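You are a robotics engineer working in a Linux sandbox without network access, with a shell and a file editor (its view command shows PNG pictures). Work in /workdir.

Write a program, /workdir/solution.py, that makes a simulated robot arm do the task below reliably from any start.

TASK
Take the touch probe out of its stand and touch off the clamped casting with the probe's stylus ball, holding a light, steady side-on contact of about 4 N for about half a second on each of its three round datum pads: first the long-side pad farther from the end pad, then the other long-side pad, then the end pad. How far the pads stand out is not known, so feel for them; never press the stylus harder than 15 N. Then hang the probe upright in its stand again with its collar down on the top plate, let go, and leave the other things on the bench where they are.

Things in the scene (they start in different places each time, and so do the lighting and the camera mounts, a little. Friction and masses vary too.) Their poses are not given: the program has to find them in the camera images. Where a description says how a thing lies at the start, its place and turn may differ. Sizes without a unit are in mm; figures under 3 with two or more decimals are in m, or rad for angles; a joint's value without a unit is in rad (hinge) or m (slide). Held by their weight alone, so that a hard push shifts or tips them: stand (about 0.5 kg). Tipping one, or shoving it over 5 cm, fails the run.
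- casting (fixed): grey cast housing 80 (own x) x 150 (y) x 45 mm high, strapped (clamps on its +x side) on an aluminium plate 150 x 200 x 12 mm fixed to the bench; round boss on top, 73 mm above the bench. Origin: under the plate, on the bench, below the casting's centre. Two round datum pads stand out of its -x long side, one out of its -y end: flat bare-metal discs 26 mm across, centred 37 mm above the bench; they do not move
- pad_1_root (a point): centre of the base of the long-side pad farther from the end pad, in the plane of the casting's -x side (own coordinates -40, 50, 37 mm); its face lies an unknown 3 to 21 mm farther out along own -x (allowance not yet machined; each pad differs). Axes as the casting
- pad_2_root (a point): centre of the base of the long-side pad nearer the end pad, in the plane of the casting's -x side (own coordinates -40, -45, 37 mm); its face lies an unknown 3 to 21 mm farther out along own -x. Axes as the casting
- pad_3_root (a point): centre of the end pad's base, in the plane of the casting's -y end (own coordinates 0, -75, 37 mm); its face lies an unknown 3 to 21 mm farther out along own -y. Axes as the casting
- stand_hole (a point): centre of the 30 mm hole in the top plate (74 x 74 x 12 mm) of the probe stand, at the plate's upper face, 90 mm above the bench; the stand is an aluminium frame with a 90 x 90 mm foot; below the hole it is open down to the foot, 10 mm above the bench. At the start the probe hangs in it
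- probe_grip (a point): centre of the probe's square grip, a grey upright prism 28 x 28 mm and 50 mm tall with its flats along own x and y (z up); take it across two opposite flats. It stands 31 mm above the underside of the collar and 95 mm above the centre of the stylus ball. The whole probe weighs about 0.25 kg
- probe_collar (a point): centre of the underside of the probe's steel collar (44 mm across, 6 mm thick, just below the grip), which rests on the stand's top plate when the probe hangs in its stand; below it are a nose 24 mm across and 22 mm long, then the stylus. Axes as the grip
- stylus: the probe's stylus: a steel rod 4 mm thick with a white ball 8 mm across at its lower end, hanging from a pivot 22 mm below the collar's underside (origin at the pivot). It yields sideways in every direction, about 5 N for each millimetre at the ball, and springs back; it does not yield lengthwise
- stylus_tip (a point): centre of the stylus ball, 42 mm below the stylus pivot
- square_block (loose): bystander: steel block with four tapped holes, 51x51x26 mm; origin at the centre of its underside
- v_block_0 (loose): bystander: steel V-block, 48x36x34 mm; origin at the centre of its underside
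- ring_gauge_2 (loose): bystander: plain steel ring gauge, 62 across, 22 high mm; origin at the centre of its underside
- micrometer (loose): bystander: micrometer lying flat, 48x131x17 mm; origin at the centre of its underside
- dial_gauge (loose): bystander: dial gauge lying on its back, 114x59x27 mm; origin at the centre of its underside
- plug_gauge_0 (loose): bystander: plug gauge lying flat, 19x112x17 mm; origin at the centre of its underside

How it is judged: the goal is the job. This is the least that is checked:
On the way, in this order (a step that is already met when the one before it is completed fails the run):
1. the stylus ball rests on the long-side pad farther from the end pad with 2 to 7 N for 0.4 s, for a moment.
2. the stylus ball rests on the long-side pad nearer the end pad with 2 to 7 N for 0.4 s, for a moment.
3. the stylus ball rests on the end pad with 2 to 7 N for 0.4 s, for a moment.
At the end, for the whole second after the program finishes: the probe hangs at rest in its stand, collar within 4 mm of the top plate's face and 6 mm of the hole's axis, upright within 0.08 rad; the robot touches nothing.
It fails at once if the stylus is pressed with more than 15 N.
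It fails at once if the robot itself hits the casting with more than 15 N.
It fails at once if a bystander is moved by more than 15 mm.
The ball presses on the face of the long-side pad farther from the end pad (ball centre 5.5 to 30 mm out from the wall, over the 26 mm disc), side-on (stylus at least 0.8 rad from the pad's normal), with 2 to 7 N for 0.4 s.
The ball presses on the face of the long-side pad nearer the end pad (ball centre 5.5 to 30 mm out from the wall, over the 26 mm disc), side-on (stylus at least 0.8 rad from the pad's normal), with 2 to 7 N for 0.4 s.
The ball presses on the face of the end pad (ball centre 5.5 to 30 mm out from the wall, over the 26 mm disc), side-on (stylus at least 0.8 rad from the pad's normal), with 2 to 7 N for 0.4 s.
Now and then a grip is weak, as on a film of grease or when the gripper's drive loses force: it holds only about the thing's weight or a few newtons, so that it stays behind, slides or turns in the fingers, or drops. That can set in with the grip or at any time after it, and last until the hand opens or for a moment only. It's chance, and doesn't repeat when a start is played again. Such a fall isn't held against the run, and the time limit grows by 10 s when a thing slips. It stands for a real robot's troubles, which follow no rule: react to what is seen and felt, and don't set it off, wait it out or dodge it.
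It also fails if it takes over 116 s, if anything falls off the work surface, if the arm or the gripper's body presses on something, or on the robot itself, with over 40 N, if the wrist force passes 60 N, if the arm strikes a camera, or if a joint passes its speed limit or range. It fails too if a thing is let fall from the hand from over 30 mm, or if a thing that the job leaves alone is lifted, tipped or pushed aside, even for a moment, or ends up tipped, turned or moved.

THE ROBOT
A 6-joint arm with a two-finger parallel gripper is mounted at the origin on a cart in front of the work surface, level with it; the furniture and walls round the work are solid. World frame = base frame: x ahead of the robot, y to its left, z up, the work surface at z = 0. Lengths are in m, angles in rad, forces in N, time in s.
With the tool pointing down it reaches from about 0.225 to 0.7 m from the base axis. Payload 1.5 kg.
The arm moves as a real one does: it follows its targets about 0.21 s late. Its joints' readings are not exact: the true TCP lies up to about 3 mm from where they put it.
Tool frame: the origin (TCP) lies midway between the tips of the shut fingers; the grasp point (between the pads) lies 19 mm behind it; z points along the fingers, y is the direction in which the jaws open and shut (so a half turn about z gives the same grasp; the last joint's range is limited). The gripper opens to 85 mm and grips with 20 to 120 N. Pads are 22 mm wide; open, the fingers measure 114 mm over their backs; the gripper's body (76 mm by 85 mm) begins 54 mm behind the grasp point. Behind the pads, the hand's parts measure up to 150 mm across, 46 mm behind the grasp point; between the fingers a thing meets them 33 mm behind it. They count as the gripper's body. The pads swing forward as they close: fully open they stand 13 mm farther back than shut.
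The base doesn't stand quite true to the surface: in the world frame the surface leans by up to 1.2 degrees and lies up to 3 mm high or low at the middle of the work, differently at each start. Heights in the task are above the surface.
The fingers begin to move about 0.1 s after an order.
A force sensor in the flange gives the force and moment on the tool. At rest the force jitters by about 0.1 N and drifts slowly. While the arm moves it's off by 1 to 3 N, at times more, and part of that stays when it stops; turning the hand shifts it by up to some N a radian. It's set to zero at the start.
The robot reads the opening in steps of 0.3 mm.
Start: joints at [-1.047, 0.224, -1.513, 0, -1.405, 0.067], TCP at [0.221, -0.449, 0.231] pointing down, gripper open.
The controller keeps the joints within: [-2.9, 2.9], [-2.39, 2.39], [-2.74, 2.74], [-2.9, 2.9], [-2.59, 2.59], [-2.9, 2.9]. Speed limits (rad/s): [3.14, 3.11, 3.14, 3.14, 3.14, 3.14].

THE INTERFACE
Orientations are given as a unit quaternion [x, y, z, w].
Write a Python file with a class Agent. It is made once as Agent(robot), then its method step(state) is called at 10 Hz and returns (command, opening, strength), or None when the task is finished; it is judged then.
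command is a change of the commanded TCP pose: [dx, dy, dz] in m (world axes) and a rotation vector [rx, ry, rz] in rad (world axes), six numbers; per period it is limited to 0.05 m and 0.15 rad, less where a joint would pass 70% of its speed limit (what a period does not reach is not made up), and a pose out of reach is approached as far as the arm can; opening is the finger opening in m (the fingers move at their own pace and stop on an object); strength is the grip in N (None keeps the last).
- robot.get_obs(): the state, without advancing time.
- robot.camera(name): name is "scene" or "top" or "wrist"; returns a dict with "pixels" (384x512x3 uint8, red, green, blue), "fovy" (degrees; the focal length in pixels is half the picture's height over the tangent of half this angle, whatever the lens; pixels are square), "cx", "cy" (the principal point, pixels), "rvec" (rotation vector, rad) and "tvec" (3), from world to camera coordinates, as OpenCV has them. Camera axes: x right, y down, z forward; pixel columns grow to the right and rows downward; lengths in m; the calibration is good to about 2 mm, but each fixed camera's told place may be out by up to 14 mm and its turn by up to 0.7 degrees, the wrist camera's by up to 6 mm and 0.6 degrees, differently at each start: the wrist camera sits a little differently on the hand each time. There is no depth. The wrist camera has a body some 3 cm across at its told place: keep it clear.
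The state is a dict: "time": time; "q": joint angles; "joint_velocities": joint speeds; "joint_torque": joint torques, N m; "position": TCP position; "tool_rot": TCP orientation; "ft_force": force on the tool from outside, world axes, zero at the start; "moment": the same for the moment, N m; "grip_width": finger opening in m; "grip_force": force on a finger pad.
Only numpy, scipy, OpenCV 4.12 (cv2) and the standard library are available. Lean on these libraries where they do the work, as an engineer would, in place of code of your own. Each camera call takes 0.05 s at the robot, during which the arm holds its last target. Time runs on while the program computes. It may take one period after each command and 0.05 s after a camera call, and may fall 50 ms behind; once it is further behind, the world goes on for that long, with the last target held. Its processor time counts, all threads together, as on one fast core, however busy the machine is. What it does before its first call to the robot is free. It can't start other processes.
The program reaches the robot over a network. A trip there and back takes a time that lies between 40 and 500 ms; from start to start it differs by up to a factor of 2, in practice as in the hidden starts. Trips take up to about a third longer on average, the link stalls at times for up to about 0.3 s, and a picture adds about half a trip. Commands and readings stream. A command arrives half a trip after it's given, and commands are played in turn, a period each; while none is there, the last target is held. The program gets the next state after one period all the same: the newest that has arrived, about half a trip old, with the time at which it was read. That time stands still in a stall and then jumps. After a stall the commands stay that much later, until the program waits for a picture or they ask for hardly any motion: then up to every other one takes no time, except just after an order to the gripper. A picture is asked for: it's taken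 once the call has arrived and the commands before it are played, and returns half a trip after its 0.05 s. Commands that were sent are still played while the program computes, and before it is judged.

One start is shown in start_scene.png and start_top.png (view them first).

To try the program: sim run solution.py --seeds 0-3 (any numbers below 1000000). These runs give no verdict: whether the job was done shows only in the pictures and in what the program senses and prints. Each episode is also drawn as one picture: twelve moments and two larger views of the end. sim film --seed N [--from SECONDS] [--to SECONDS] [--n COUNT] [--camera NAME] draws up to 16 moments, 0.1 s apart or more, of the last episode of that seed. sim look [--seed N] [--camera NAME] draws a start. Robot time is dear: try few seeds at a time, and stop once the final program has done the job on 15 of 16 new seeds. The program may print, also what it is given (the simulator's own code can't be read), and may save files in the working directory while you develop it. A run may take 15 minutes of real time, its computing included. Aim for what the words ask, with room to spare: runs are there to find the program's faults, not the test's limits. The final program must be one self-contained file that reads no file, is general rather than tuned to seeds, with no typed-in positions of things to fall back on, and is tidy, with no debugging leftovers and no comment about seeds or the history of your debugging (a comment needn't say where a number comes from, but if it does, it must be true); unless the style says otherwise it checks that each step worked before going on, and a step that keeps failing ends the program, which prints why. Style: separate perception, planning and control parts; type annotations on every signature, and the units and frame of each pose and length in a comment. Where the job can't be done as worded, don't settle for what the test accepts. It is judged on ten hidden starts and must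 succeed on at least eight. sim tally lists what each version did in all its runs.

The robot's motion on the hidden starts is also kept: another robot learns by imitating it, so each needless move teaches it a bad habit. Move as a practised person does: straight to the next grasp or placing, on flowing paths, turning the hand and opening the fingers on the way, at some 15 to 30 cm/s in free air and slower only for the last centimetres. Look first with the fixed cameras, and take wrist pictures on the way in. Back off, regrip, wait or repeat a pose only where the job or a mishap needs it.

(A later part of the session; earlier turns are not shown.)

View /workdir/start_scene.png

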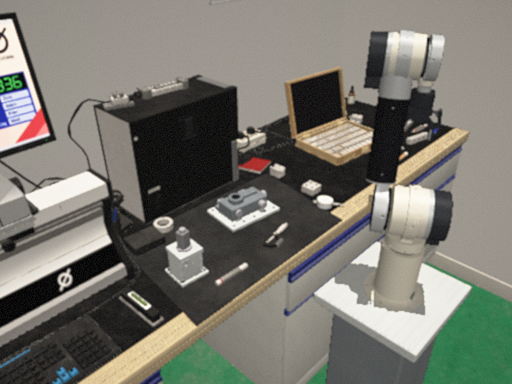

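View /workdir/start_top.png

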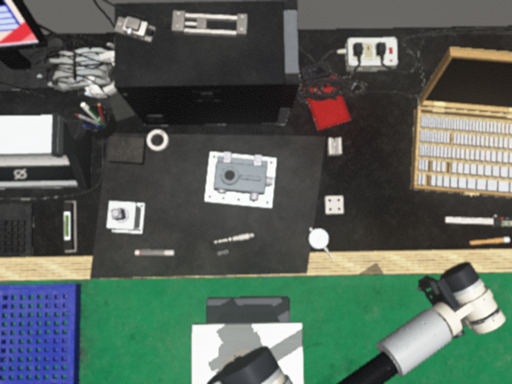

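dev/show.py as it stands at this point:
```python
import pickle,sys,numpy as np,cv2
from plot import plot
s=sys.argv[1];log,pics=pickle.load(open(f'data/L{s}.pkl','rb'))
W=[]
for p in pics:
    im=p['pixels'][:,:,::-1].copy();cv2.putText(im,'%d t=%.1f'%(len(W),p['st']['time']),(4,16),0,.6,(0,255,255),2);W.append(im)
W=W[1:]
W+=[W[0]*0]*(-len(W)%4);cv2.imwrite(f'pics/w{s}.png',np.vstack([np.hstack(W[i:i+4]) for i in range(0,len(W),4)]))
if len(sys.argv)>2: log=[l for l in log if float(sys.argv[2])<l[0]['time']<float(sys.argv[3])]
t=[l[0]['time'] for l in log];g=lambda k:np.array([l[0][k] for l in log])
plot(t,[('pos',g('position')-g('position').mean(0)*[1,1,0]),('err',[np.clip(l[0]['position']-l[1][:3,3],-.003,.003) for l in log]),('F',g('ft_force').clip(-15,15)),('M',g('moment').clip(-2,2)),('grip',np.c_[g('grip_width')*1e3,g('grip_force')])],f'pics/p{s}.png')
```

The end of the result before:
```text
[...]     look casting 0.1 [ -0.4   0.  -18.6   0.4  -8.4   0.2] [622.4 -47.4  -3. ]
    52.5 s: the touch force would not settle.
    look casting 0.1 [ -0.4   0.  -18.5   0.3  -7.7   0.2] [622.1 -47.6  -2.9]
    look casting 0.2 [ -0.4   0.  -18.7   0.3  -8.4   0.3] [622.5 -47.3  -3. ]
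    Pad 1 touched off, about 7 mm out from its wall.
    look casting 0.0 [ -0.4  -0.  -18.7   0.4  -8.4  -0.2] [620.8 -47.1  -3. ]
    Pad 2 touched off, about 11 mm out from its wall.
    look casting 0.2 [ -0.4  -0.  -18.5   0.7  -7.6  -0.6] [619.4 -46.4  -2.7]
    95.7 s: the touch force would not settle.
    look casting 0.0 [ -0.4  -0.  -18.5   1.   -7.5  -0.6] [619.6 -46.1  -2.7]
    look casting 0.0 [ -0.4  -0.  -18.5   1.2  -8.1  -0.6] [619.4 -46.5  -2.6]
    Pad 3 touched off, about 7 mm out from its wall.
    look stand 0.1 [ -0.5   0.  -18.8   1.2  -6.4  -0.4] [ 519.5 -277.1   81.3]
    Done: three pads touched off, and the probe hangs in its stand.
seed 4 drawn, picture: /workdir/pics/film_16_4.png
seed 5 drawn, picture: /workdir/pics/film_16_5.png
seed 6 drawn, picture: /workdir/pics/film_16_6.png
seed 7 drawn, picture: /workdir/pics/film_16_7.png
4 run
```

```bash
cd /workdir; python3 dev/show.py 4 8 34; cp pics/p4.png pics/a.png; python3 dev/show.py 7 55 100;  cat > dev/t5.py <<'E'
import pickle,numpy as np,sys
np.set_printoptions(suppress=True,precision=2,linewidth=200)
log,pics=pickle.load(open(f'data/L{sys.argv[1]}.pkl','rb'))
for s,T,tag,o in log:
    if float(sys.argv[2])<s['time']<float(sys.argv[3]):print('%.2f'%s['time'],tag[4:],T[:3,3]*1e3,s['position']*1e3,round(s['grip_width']*1e3,1),round(s['grip_force'],1),s['ft_force'],s['moment']/.256)
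E
python3 dev/t5.py 5 5.5 8.5;python3 dev/t5.py 6 6 10
```

View /workdir/pics/a.png

View /workdir/pics/p7.png

```text
5.53 take_from_stand/wait [490.46 263.36 106.25] [490.99 266.14 140.44] 57.9 0.0 [ 0.65 -0.42 -0.16] [-0.03 -0.12 -0.09]
5.62 take_from_stand/wait [490.46 263.36 106.25] [490.74 265.56 130.29] 57.9 0.0 [-0.21 -0.63 -0.37] [-0.21  0.07  0.01]
5.71 take_from_stand/wait [490.46 263.36 106.25] [490.45 264.64 122.1 ] 57.9 0.0 [ 0.72 -1.1   0.97] [-0.24 -0.24 -0.18]
5.78 take_from_stand/wait [490.46 263.36 106.25] [490.4  264.11 116.89] 57.9 0.0 [ 0.11 -0.21  0.68] [-0.04 -0.04 -0.03]
5.93 take_from_stand/grip/shut [490.46 263.36 106.25] [490.47 263.49 109.36] 57.9 0.0 [-0.13 -0.19  0.45] [ 0.   -0.11 -0.01]
6.00 take_from_stand/grip/shut [490.46 263.36 106.25] [490.48 263.4  107.96] 57.9 0.0 [ 0.4  -0.16  0.63] [ 0.14 -0.15 -0.05]
6.12 take_from_stand/grip/shut [490.46 263.36 106.25] [490.58 263.38 107.01] 57.9 0.0 [ 0.52 -0.2   0.19] [-0.04 -0.15 -0.1 ]
6.24 take_from_stand/grip/shut [490.46 263.36 106.25] [490.57 263.38 106.67] 57.9 0.0 [ 0.26 -0.39  0.43] [-0.04 -0.11 -0.08]
6.31 touch_pads/move [490.46 263.36 110.09] [490.55 263.37 106.56] 57.9 0.0 [ 0.45 -0.32  0.22] [-0.06 -0.11 -0.06]
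6.88 hang/move [490.45 263.35 112.28] [490.59 263.44 106.33] 27.8 28.4 [ 0.34 -0.28 -0.34] [ 0.04 -0.33 -0.08]
6.99 hang/move [490.45 263.33 116.67] [490.58 263.44 106.32] 27.8 26.8 [ 0.4  -0.21 -0.71] [ 0.05 -0.33 -0.06]
7.09 hang/move [490.43 263.29 123.24] [490.59 263.44 106.33] 27.8 26.8 [ 0.33 -0.24 -0.6 ] [ 0.05 -0.34 -0.04]
7.17 hang/move [490.41 263.25 132.01] [490.58 263.43 106.33] 27.8 26.8 [ 0.12 -0.2  -0.54] [ 0.08 -0.33 -0.04]
7.29 hang/move [490.4  263.21 140.78] [490.58 263.43 106.32] 27.8 26.8 [ 0.41 -0.23 -0.64] [ 0.08 -0.34 -0.04]
7.39 hang/move [490.38 263.17 149.55] [489.62 262.84 106.37] 27.8 26.7 [ 1.46 -0.86  0.48] [ 0.26 -0.78 -0.14]
7.48 hang/move [490.36 263.12 158.32] [487.6  262.   107.31] 27.8 26.3 [ 1.37  0.34 -2.48] [ 0.19 -0.55 -0.14]
7.59 hang/move [490.34 263.08 167.09] [487.58 261.85 112.34] 27.8 26.3 [ 0.71 -0.83 -3.29] [-0.05 -0.39 -0.04]
7.69 hang/move [490.32 263.04 175.86] [487.71 261.77 119.4 ] 27.8 20.4 [-0.21 -0.98 -2.28] [-0.26 -0.19 -0.11]
7.79 hang/move [490.31 263.   184.63] [487.89 261.86 127.64] 27.8 17.9 [ 0.27  0.11 -1.22] [ 0.05 -0.12 -0.03]
7.88 hang/move [490.29 262.95 193.4 ] [487.95 261.88 135.41] 27.4 26.5 [ 1.74 -0.38 -2.16] [ 0.02 -0.24 -0.07]
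7.98 hang/move [490.28 262.92 199.97] [487.98 261.87 143.99] 27.1 26.5 [ 1.38 -0.09 -2.73] [-0.07 -0.34 -0.18]
8.09 inspect_stand/move [490.28 262.92 201.53] [488.15 261.88 153.61] 18.4 1.2 [ 0.7  -0.18  0.3 ] [ 0.02  1.09 -0.06]
8.10 inspect_stand/move [490.28 262.92 203.09] [488.2  261.89 154.36] 17.0 5.5 [ 2.7 -0.1 -2.1] [-0.13 -1.29 -0.12]
8.29 inspect_stand/move [490.28 262.92 204.64] [488.53 262.   171.46] 0.0 0.0 [ 2.52 -0.04 -0.54] [-0.2  -0.42 -0.27]
8.38 inspect_stand/move [490.28 262.92 206.2 ] [488.61 262.03 179.42] 0.0 0.0 [ 1.95 -0.6  -1.94] [-0.27 -0.35 -0.23]
8.47 take_from_stand/move [490.18 262.97 203.49] [488.76 262.06 186.65] 0.7 0.0 [ 2.93 -0.11  0.07] [-0.13 -0.58 -0.16]
6.01 take_from_stand/grip/shut [477.97 278.44 113.53] [478.06 278.45 114.42] 57.9 0.0 [ 1.39 -1.67 -0.14] [-0.2  -0.15 -0.08]
6.10 take_from_stand/grip/shut [477.97 278.44 113.53] [478.1  278.47 114.1 ] 57.9 0.0 [ 1.49 -1.48  0.29] [-0.15 -0.18 -0.09]
6.18 touch_pads/move [477.97 278.44 117.3 ] [478.08 278.47 113.92] 54.5 0.0 [ 1.53 -1.51  0.21] [-0.16 -0.22 -0.15]
6.71 touch_pads/move [477.97 278.44 124.85] [478.13 278.56 113.9 ] 27.1 99.1 [ 1.16 -2.07 12.31] [-0.37  0.13 -0.05]
6.83 touch_pads/move [477.97 278.44 136.17] [478.13 278.55 113.9 ] 27.1 99.1 [ 1.23 -1.95 12.05] [-0.32  0.11 -0.06]
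6.94 touch_pads/move [477.97 278.44 151.26] [478.13 278.56 113.9 ] 27.1 99.1 [ 1.36 -2.01 12.05] [-0.34  0.11 -0.06]
7.03 touch_pads/move [477.97 278.44 166.35] [478.13 278.56 113.9 ] 27.1 99.1 [ 1.23 -2.11 12.05] [-0.3   0.16 -0.08]
7.13 touch_pads/move [477.97 278.44 181.45] [478.1  278.54 113.91] 27.1 98.7 [ 4.04 -0.56  9.29] [ 0.68 -2.05 -0.09]
7.22 touch_pads/move [477.97 278.44 196.54] [475.68 277.03 114.9 ] 27.1 98.3 [ 1.18 -2.18 -3.61] [-0.32 -0.02 -0.07]
7.33 touch_pads/move [478.17 272.3  207.99] [475.43 276.91 126.95] 26.7 98.4 [ 1.25 -1.77 -2.73] [-0.37 -0.24 -0.  ]
7.44 touch_pads/move [478.58 259.8  215.67] [477.28 278.17 144.96] 26.7 98.3 [ 1.85 -2.33 -1.97] [-0.32 -0.27 -0.02]
7.52 touch_pads/move [479.2  240.93 219.58] [477.87 278.6  156.93] 26.7 98.3 [ 1.71 -2.6  -3.43] [-0.32 -0.29 -0.06]
7.63 touch_pads/move [480.02 215.7  219.71] [477.97 278.71 174.12] 26.7 98.3 [ 2.09 -2.25 -3.06] [-0.32 -0.24 -0.1 ]
7.72 touch_pads/move [480.86 190.25 219.71] [478.02 278.31 186.06] 26.7 98.3 [ 1.52 -1.63 -1.74] [-0.1  -0.16 -0.07]
7.84 touch_pads/move [481.69 164.79 219.71] [478.3  272.84 201.72] 26.7 98.3 [ 1.11 -0.93 -1.92] [-0.   -0.18 -0.05]
7.92 touch_pads/move [482.53 139.34 219.71] [479.27 264.85 210.37] 26.7 98.3 [ 1.61 -1.64 -2.22] [-0.06  0.   -0.03]
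8.04 touch_pads/move [483.36 113.88 219.71] [481.94 247.01 219.43] 26.7 98.3 [ 1.58 -1.67 -2.01] [-0.06 -0.23  0.03]
8.13 touch_pads/move [484.2   88.43 219.71] [481.41 226.41 220.85] 26.7 98.3 [ 0.8  -1.82 -2.  ] [-0.21 -0.13  0.02]
8.20 touch_pads/move [484.83  69.34 219.71] [480.86 210.03 221.42] 26.7 98.3 [ 0.99 -1.88 -1.8 ] [-0.12 -0.05 -0.05]
8.34 hang/move [484.57  75.85 219.53] [481.26 174.69 222.1 ] 27.8 22.5 [ 1.04 -1.89 -1.46] [-0.2  -0.15 -0.12]
8.44 hang/move [484.07  88.88 219.16] [482.06 149.6  222.26] 26.7 101.0 [ 1.33 -2.69 -2.08] [-0.42 -0.14 -0.08]
8.54 hang/move [483.32 108.43 218.62] [482.71 125.95 222.3 ] 26.7 101.1 [ 1.73 -1.99 -1.39] [-0.31 -0.15 -0.19]
8.64 hang/move [482.31 134.49 217.89] [483.43 103.09 222.32] 26.7 101.2 [ 1.35 -3.15 -1.7 ] [-0.42 -0.18 -0.17]
8.73 hang/move [481.31 160.55 217.17] [483.88  85.55 222.37] 26.7 101.2 [ 1.39 -4.36 -1.22] [-0.99 -0.09 -0.18]
8.82 hang/move [480.31 186.61 216.44] [484.33  79.54 221.92] 26.7 101.3 [ 1.12 -4.41 -1.82] [-0.92 -0.12 -0.17]
8.88 hang/move [479.3  212.68 215.71] [484.48  80.18 221.48] 26.7 101.3 [ 1.16 -4.23 -2.21] [-0.77 -0.12 -0.16]
9.04 hang/move [478.3  238.74 214.99] [481.87  98.91 220.  ] 26.7 101.3 [ 1.67 -4.35 -2.21] [-0.75  0.02 -0.19]
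9.12 hang/move [477.55 258.28 214.44] [480.84 116.14 218.66] 26.7 101.3 [ 1.48 -3.31 -2.01] [-0.61 -0.08 -0.2 ]
9.23 hang/move [477.04 271.31 214.08] [480.82 141.94 218.17] 26.7 101.3 [ 1.54 -5.04 -1.56] [-0.42 -0.1  -0.12]
9.32 hang/move [476.79 277.83 213.9 ] [480.84 164.99 217.72] 26.7 101.3 [ 2.58 -3.5  -2.6 ] [-0.53 -0.11 -0.07]
9.44 hang/seat/move [476.79 277.8  211.49] [481.14 195.05 217.08] 26.7 101.3 [ 2.16 -2.73 -2.68] [-0.46 -0.13 -0.12]
```

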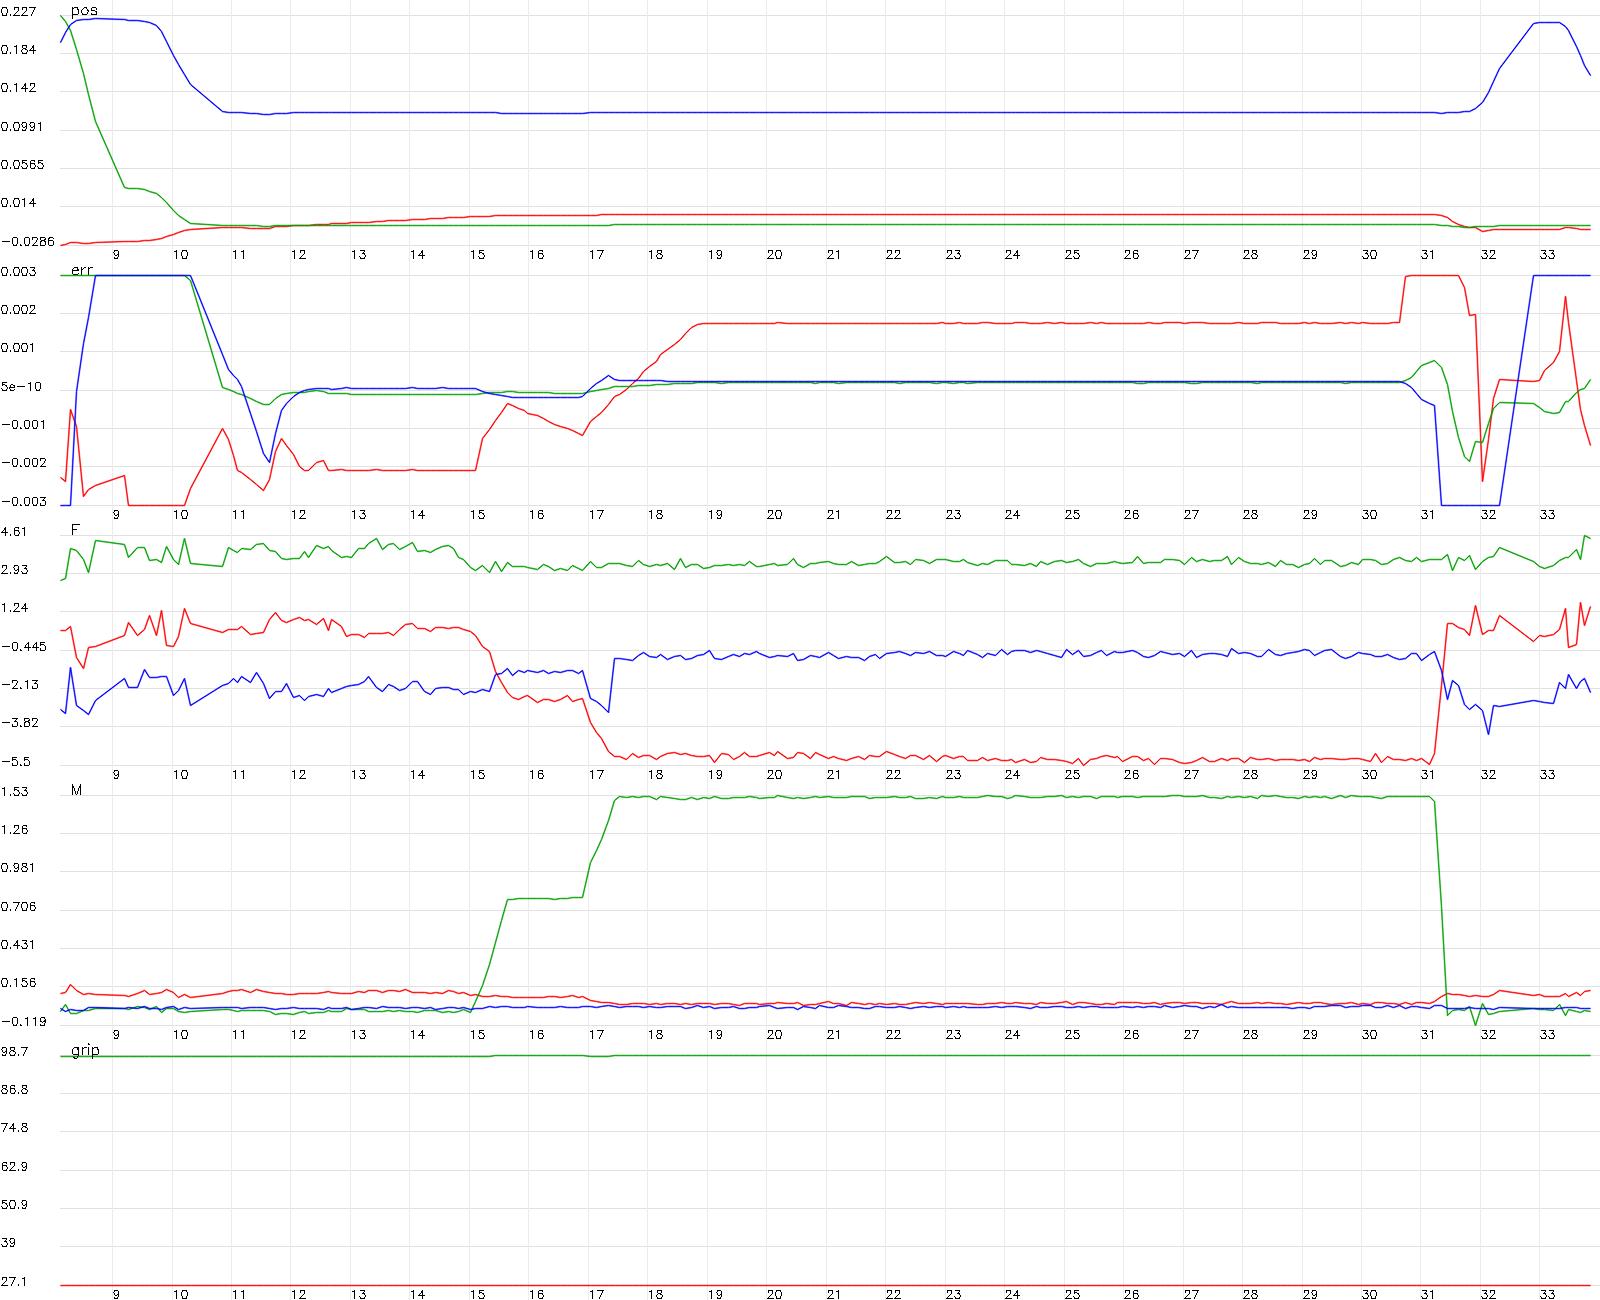

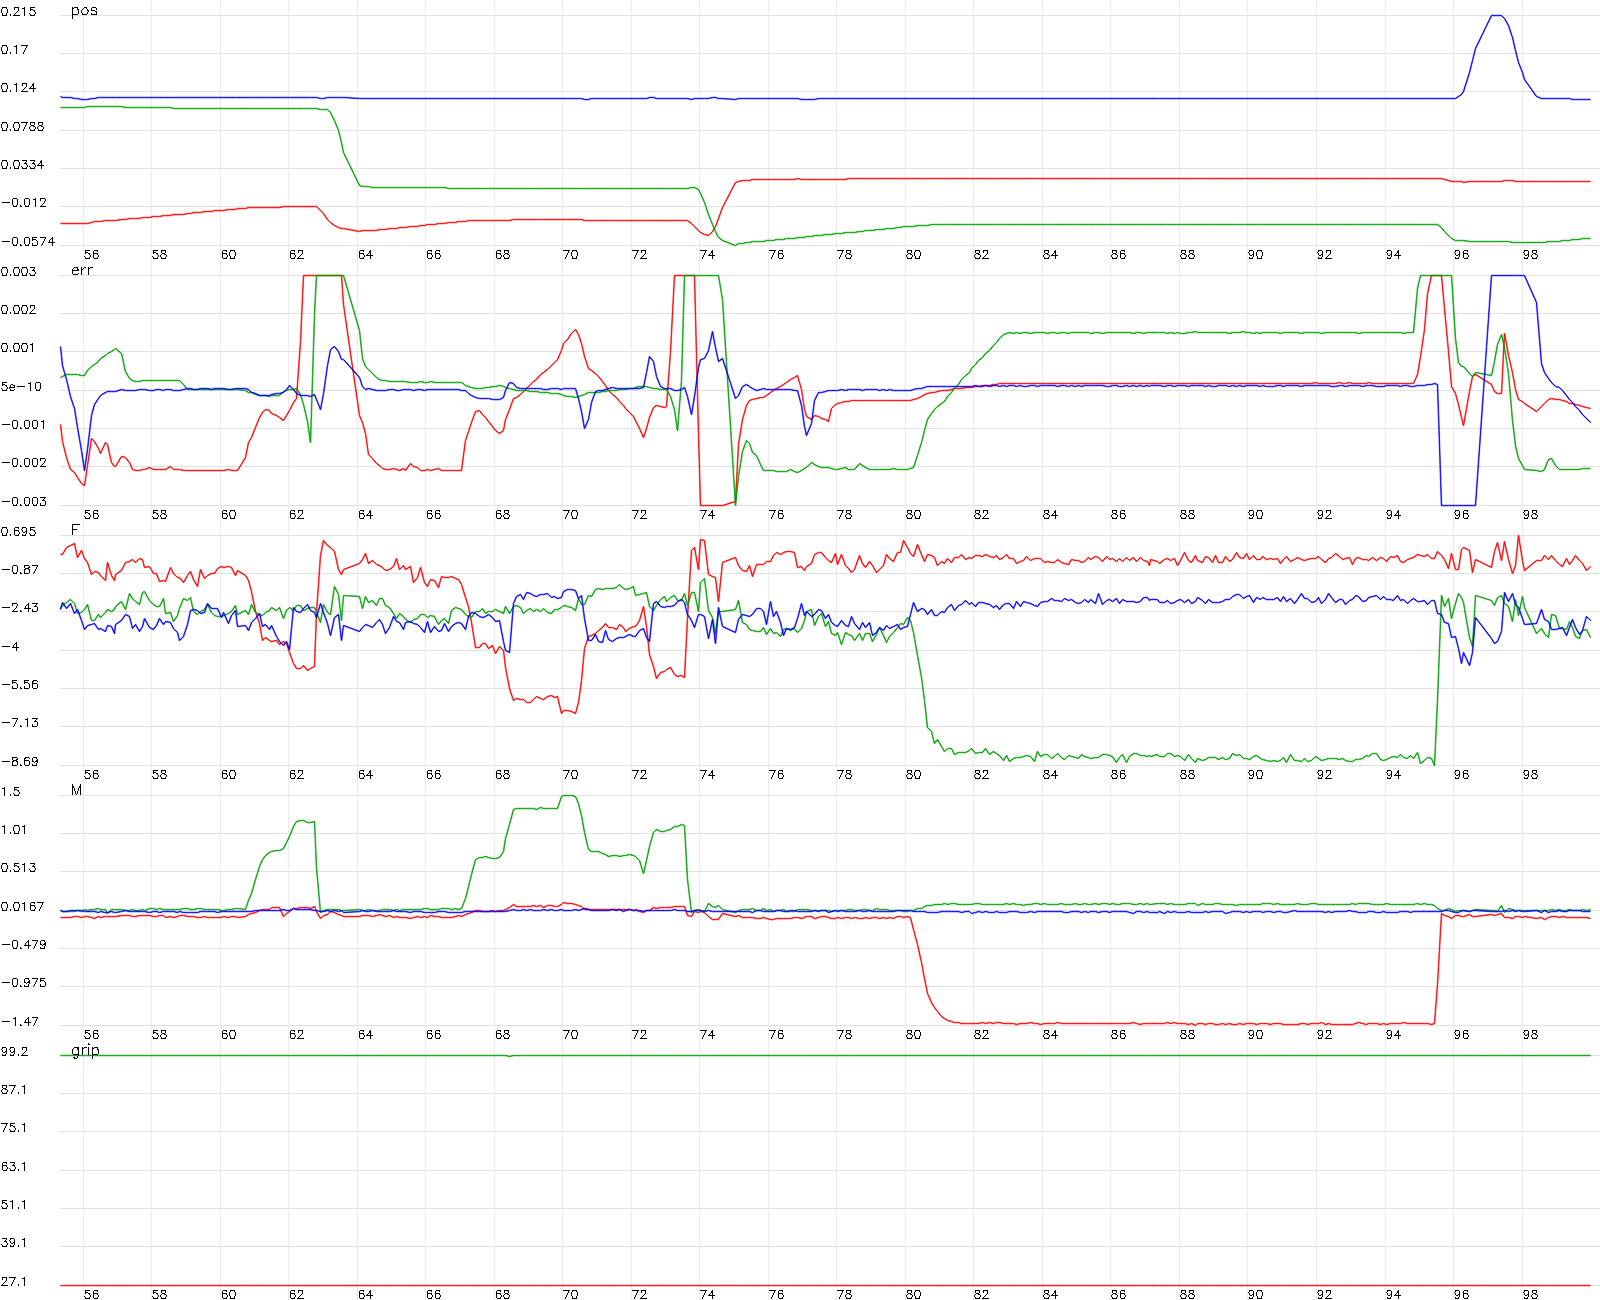

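```bash
cd /workdir; cat > dev/t6.py <<'E'
import pickle,numpy as np,sys
def presses(sd):
    log,pics=pickle.load(open(f'data/L{sd}.pkl','rb'));out=[];cur=[]
    for i,l in enumerate(log):
        if l[2].endswith('press'):cur.append(i)
        elif cur:out.append(cur);cur=[]
    for I in out:
        n=log[I[-1]][1][:3,3]-log[I[0]][1][:3,3];n/=np.linalg.norm(n);p0=log[I[0]][1][:3,3]
        J=list(range(I[0],min(I[-1]+12,len(log))))
        M=np.array([np.cross([0,0,1],n)@log[i][0]['moment']/.256 for i in J]);M-=np.median(M[:8])
        F=np.array([-n@log[i][0]['ft_force'] for i in J])
        yield n,np.array([log[i][0]['time'] for i in J]),np.array([(log[i][1][:3,3]-p0)@n*1e3 for i in J]),np.array([(log[i][0]['position']-p0)@n*1e3 for i in J]),M,F,len(I)
if __name__=='__main__':
  np.set_printoptions(suppress=True,precision=2,linewidth=250,formatter={'float':'{:5.2f}'.format})
  for sd in sys.argv[1:]:
    for n,t,c,p,f,F,_ in presses(sd):
        if f.max()<.4: continue
        k=np.argmax(f>.4);s=slice(k-3,k+30);print(sd,n,t[k]);print(' c',c[s]-p[k]);print(' p',p[s]-p[k]);print(' f',f[s])
E
python3 dev/t6.py 7 6
```

```text
7 [ 1.00 -0.10  0.00] 14.1667
 c [ 1.10  1.49  1.89  1.29  1.28  1.31  1.31  1.30  1.43  1.49  1.57  1.67  1.74  1.81  1.91  1.98  2.06  2.14  2.03  2.01  1.96  1.87  1.91  1.78  1.65  1.50  1.37  1.24  1.10  0.97  0.85  0.69  0.58]
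 p [-1.00 -0.61 -0.21  0.00  0.23  0.41  0.75  0.92  0.93  0.93  0.93  0.93  0.92  0.92  0.93  0.92  0.93  0.93  1.23  1.38  1.53  1.69  1.78  1.78  1.78  1.78  1.78  1.78  1.78  1.78  1.78  1.78  1.78]
 f [ 0.03  0.06  0.23  0.72  1.34  1.75  2.63  3.08  2.99  3.04  3.05  2.99  3.02  3.04  3.00  3.02  3.04  3.02  4.09  4.53  5.07  5.70  5.84  5.83  5.82  5.86  5.84  5.83  5.85  5.82  5.80  5.87  5.81]
7 [ 1.00 -0.10  0.00] 37.0583
 c [ 0.99  1.44  1.88  1.27  1.32  1.29  1.31  1.43  1.52  1.62  1.71  1.80  1.88  1.98  2.10  2.01  1.96  1.92  1.83  1.87  1.76  1.66  1.56  1.44  1.31  1.20  1.10  1.01  0.88  0.78  0.66  0.55  0.44]
 p [-1.10 -0.63 -0.22  0.00  0.25  0.51  0.82  0.87  0.86  0.87  0.87  0.87  0.86  0.87  0.87  1.05  1.26  1.33  1.63  1.69  1.69  1.69  1.69  1.69  1.68  1.69  1.69  1.69  1.69  1.69  1.69  1.69  1.69]
 f [-0.03  0.04  0.28  0.71  1.25  1.98  2.76  2.81  2.80  2.80  2.82  2.81  2.84  2.81  2.78  3.46  4.14  4.43  5.46  5.51  5.50  5.47  5.44  5.47  5.49  5.50  5.47  5.43  5.48  5.46  5.47  5.47  5.48]
7 [ 1.00 -0.10  0.00] 60.825
 c [ 1.01  1.01  1.46  1.36  1.42  1.42  1.42  1.41  1.40  1.48  1.57  1.64  1.72  1.82  1.78  1.75  1.70  1.71  0.21 -2.79 -7.28 -13.28 -17.70 -20.46 -21.55 -20.97 -20.29 -19.62 -19.11]
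 p [-1.09 -1.09 -0.29  0.00  0.20  0.45  0.70  0.83  0.90  0.95  0.98  1.00  1.01  1.04  1.12  1.22  1.37  1.48  1.48  1.49  1.48  1.48  1.49  1.03 -2.55 -6.77 -13.02 -17.10 -19.65]
 f [ 0.12  0.12  0.10  0.57  0.94  1.62  2.28  2.64  2.84  2.99  3.04  3.10  3.13  3.15  3.46  3.78  4.32  4.57  4.59  4.59  4.52  4.53  4.55  2.23 -0.09  0.03  0.09  0.11  0.09]
7 [ 0.99 -0.10  0.00] 67.1583
 c [ 0.98  1.41  1.82  1.32  1.34  1.37  1.35  1.39  1.48  1.57  1.69  1.81  1.92  2.00  1.96  1.90  1.85  1.77  1.82  1.74  1.67  1.58  1.48  1.40  1.33  1.21  1.15  1.07  0.97  0.89  0.82  0.74  0.58]
 p [-1.12 -0.69 -0.28  0.00  0.26  0.51  0.78  0.86  0.85  0.86  0.86  0.85  0.85  0.85  0.91  1.12  1.34  1.56  1.62  1.62  1.62  1.62  1.62  1.62  1.62  1.62  1.61  1.61  1.63  1.62  1.62  1.78  1.79]
 f [ 0.09  0.04  0.08  0.62  1.23  1.83  2.58  2.70  2.69  2.74  2.70  2.65  2.65  2.71  2.98  3.67  4.37  5.16  5.20  5.20  5.16  5.15  5.19  5.18  5.15  5.22  5.16  5.16  5.20  5.18  5.16  5.79  5.87]
7 [ 0.11  0.99  0.01] 80.2333
 c [ 0.95  1.33  1.78  2.03  2.04  2.01  1.99  1.97  1.97  1.97  1.96  1.94  1.95  1.87  1.77  1.66  1.59  1.47  1.36  1.28  1.17  1.07  0.98  0.88  0.77  0.68  0.56  0.48  0.39  0.28  0.25  0.24  0.23]
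 p [-1.15 -0.77 -0.29  0.00  0.31  0.62  0.93  1.19  1.37  1.47  1.54  1.60  1.65  1.69  1.70  1.72  1.74  1.74  1.73  1.74  1.73  1.73  1.74  1.74  1.74  1.73  1.74  1.73  1.74  1.73  1.74  1.74  1.73]
 f [-0.02 -0.05 -0.01  0.58  1.35  2.25  3.10  3.86  4.29  4.57  4.77  4.99  5.09  5.19  5.23  5.32  5.29  5.35  5.36  5.33  5.33  5.35  5.34  5.32  5.36  5.31  5.37  5.32  5.32  5.33  5.33  5.36  5.34]
7 [ 0.11  0.99  0.01] 103.4583
 c [ 0.91  1.36  1.81  2.02  1.99  1.99  1.93  1.97  2.00  1.99  1.98  0.48 -2.01 -4.46 -6.87 -7.75 -7.59 -7.97 -14.39 -26.86 -45.39 -69.44]
 p [-1.19 -0.73 -0.29  0.00  0.34  0.55  0.96  1.25  1.28  1.44  1.48  1.54  1.61  1.64  1.66  1.66  1.67  0.88 -1.15 -3.98 -6.04 -6.69]
 f [ 0.05  0.01  0.05  0.58  1.52  2.10  3.30  3.98  4.00  4.41  4.56  4.67  4.89  5.02  5.09  5.07  5.09  2.13 -0.09 -0.04 -0.01 -0.03]
6 [ 1.00 -0.06 -0.02] 25.55
 c [ 1.19  1.64  1.94  1.36  1.38  1.37  1.41  1.42  1.51  1.59  1.67  1.74  1.83  1.91  2.02  2.09  2.17  2.25  2.16  2.17  2.12  2.06  2.03  1.93  1.78  1.65  1.54  1.40  1.30  1.17  1.03  0.92  0.78]
 p [-0.91 -0.44 -0.16  0.00  0.25  0.52  0.75  1.00  1.00  0.99  0.99  0.99  0.99  0.99  0.99  0.99  1.00  0.99  1.11  1.36  1.50  1.63  1.83  1.84  1.85  1.84  1.84  1.85  1.85  1.85  1.84  1.85  1.84]
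 f [ 0.10  0.05  0.22  0.53  1.10  1.83  2.34  2.97  2.97  2.95  2.96  3.00  2.98  2.98  2.91  2.96  2.99  2.98  3.52  4.13  4.64  5.15  5.75  5.71  5.77  5.76  5.72  5.75  5.68  5.70  5.73  5.71  5.71]
6 [ 1.00 -0.07 -0.02] 49.2333
 c [ 1.03  1.48  1.92  1.28  1.31  1.31  1.31  1.36  1.45  1.51  1.59  1.68  1.74  1.82  1.92  1.99  2.08  2.17  2.08  2.05  2.00  1.97  1.94  1.83  1.70  1.56  1.43  1.30  1.17  1.05  0.92  0.80  0.66]
 p [-1.07 -0.51 -0.18  0.00  0.14  0.47  0.76  0.94  0.95  0.95  0.94  0.95  0.94  0.95  0.94  0.95  0.94  0.95  1.20  1.33  1.44  1.60  1.79  1.81  1.80  1.80  1.80  1.80  1.80  1.81  1.80  1.80  1.81]
 f [ 0.06  0.03  0.31  0.74  1.01  1.90  2.64  2.99  2.98  3.03  3.02  3.01  3.04  3.04  2.99  3.02  3.00  3.00  3.88  4.30  4.72  5.23  5.80  5.78  5.77  5.78  5.78  5.78  5.78  5.76  5.76  5.75  5.79]
6 [ 1.00 -0.06 -0.02] 72.7917
 c [ 1.37  1.79  1.93  1.29  1.26  1.28  1.29  1.31  1.36  1.41  1.46  1.54  0.12 -2.71 -6.96 -12.16 -15.78 -17.83 -18.30 -17.66 -17.03 -16.39 -15.92]
 p [-0.73 -0.31 -0.17  0.00  0.33  0.51  0.81  1.02  1.03  1.02  1.02  1.03  1.03  1.03  1.03  1.02  1.03  1.02  0.11 -3.48 -7.78 -12.66 -14.32]
 f [-0.00  0.10  0.37  0.71  1.63  2.08  2.82  3.33  3.35  3.36  3.36  3.33  3.35  3.33  3.31  3.36  3.32  3.35  0.77 -0.02  0.03  0.02  0.00]
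6 [ 1.00 -0.07 -0.02] 76.5167
 c [ 1.11  1.37  1.82  1.34  1.41  1.43  1.41  1.44  1.56  1.66  1.76  1.85  1.97  2.07  2.01  1.98  1.94  1.89  1.92  1.86  1.79  1.70  1.64  1.58  1.51  1.44  1.34  1.29  1.22  1.15  1.11  1.03  0.95]
 p [-0.99 -0.73 -0.26  0.00  0.20  0.48  0.67  0.92  0.92  0.92  0.92  0.92  0.92  0.92  1.10  1.25  1.35  1.57  1.65  1.66  1.66  1.66  1.66  1.66  1.66  1.66  1.66  1.66  1.66  1.65  1.66  1.66  1.66]
 f [-0.04 -0.04  0.01  0.51  0.87  1.53  2.07  2.65  2.62  2.64  2.65  2.67  2.63  2.64  3.28  3.75  4.11  4.83  4.95  4.93  4.95  4.98  4.94  4.93  4.93  4.93  4.99  4.94  4.93  4.93  4.88  4.91  4.92]
6 [ 0.07  1.00 -0.01] 89.775
 c [ 0.94  1.32  1.77  1.86  1.88  1.85  1.83  1.79  1.80  1.78  1.83  1.73  1.64  1.56  1.51  1.41  1.34  1.25  1.17  1.09  1.01  0.94  0.82  0.75  0.67  0.57  0.53  0.41  0.34  0.25  0.25  0.32  0.35]
 p [-1.16 -0.78 -0.33  0.00  0.26  0.45  0.69  1.13  1.34  1.45  1.49  1.54  1.59  1.61  1.64  1.65  1.65  1.65  1.66  1.65  1.66  1.66  1.66  1.66  1.65  1.65  1.66  1.65  1.65  1.65  1.66  1.50  1.19]
 f [ 0.01  0.01 -0.05  0.61  1.24  1.80  2.50  3.74  4.26  4.59  4.59  4.80  4.97  5.05  5.04  5.12  5.08  5.12  5.11  5.09  5.09  5.09  5.16  5.12  5.10  5.13  5.06  5.14  5.11  5.12  5.08  4.50  3.58]
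```

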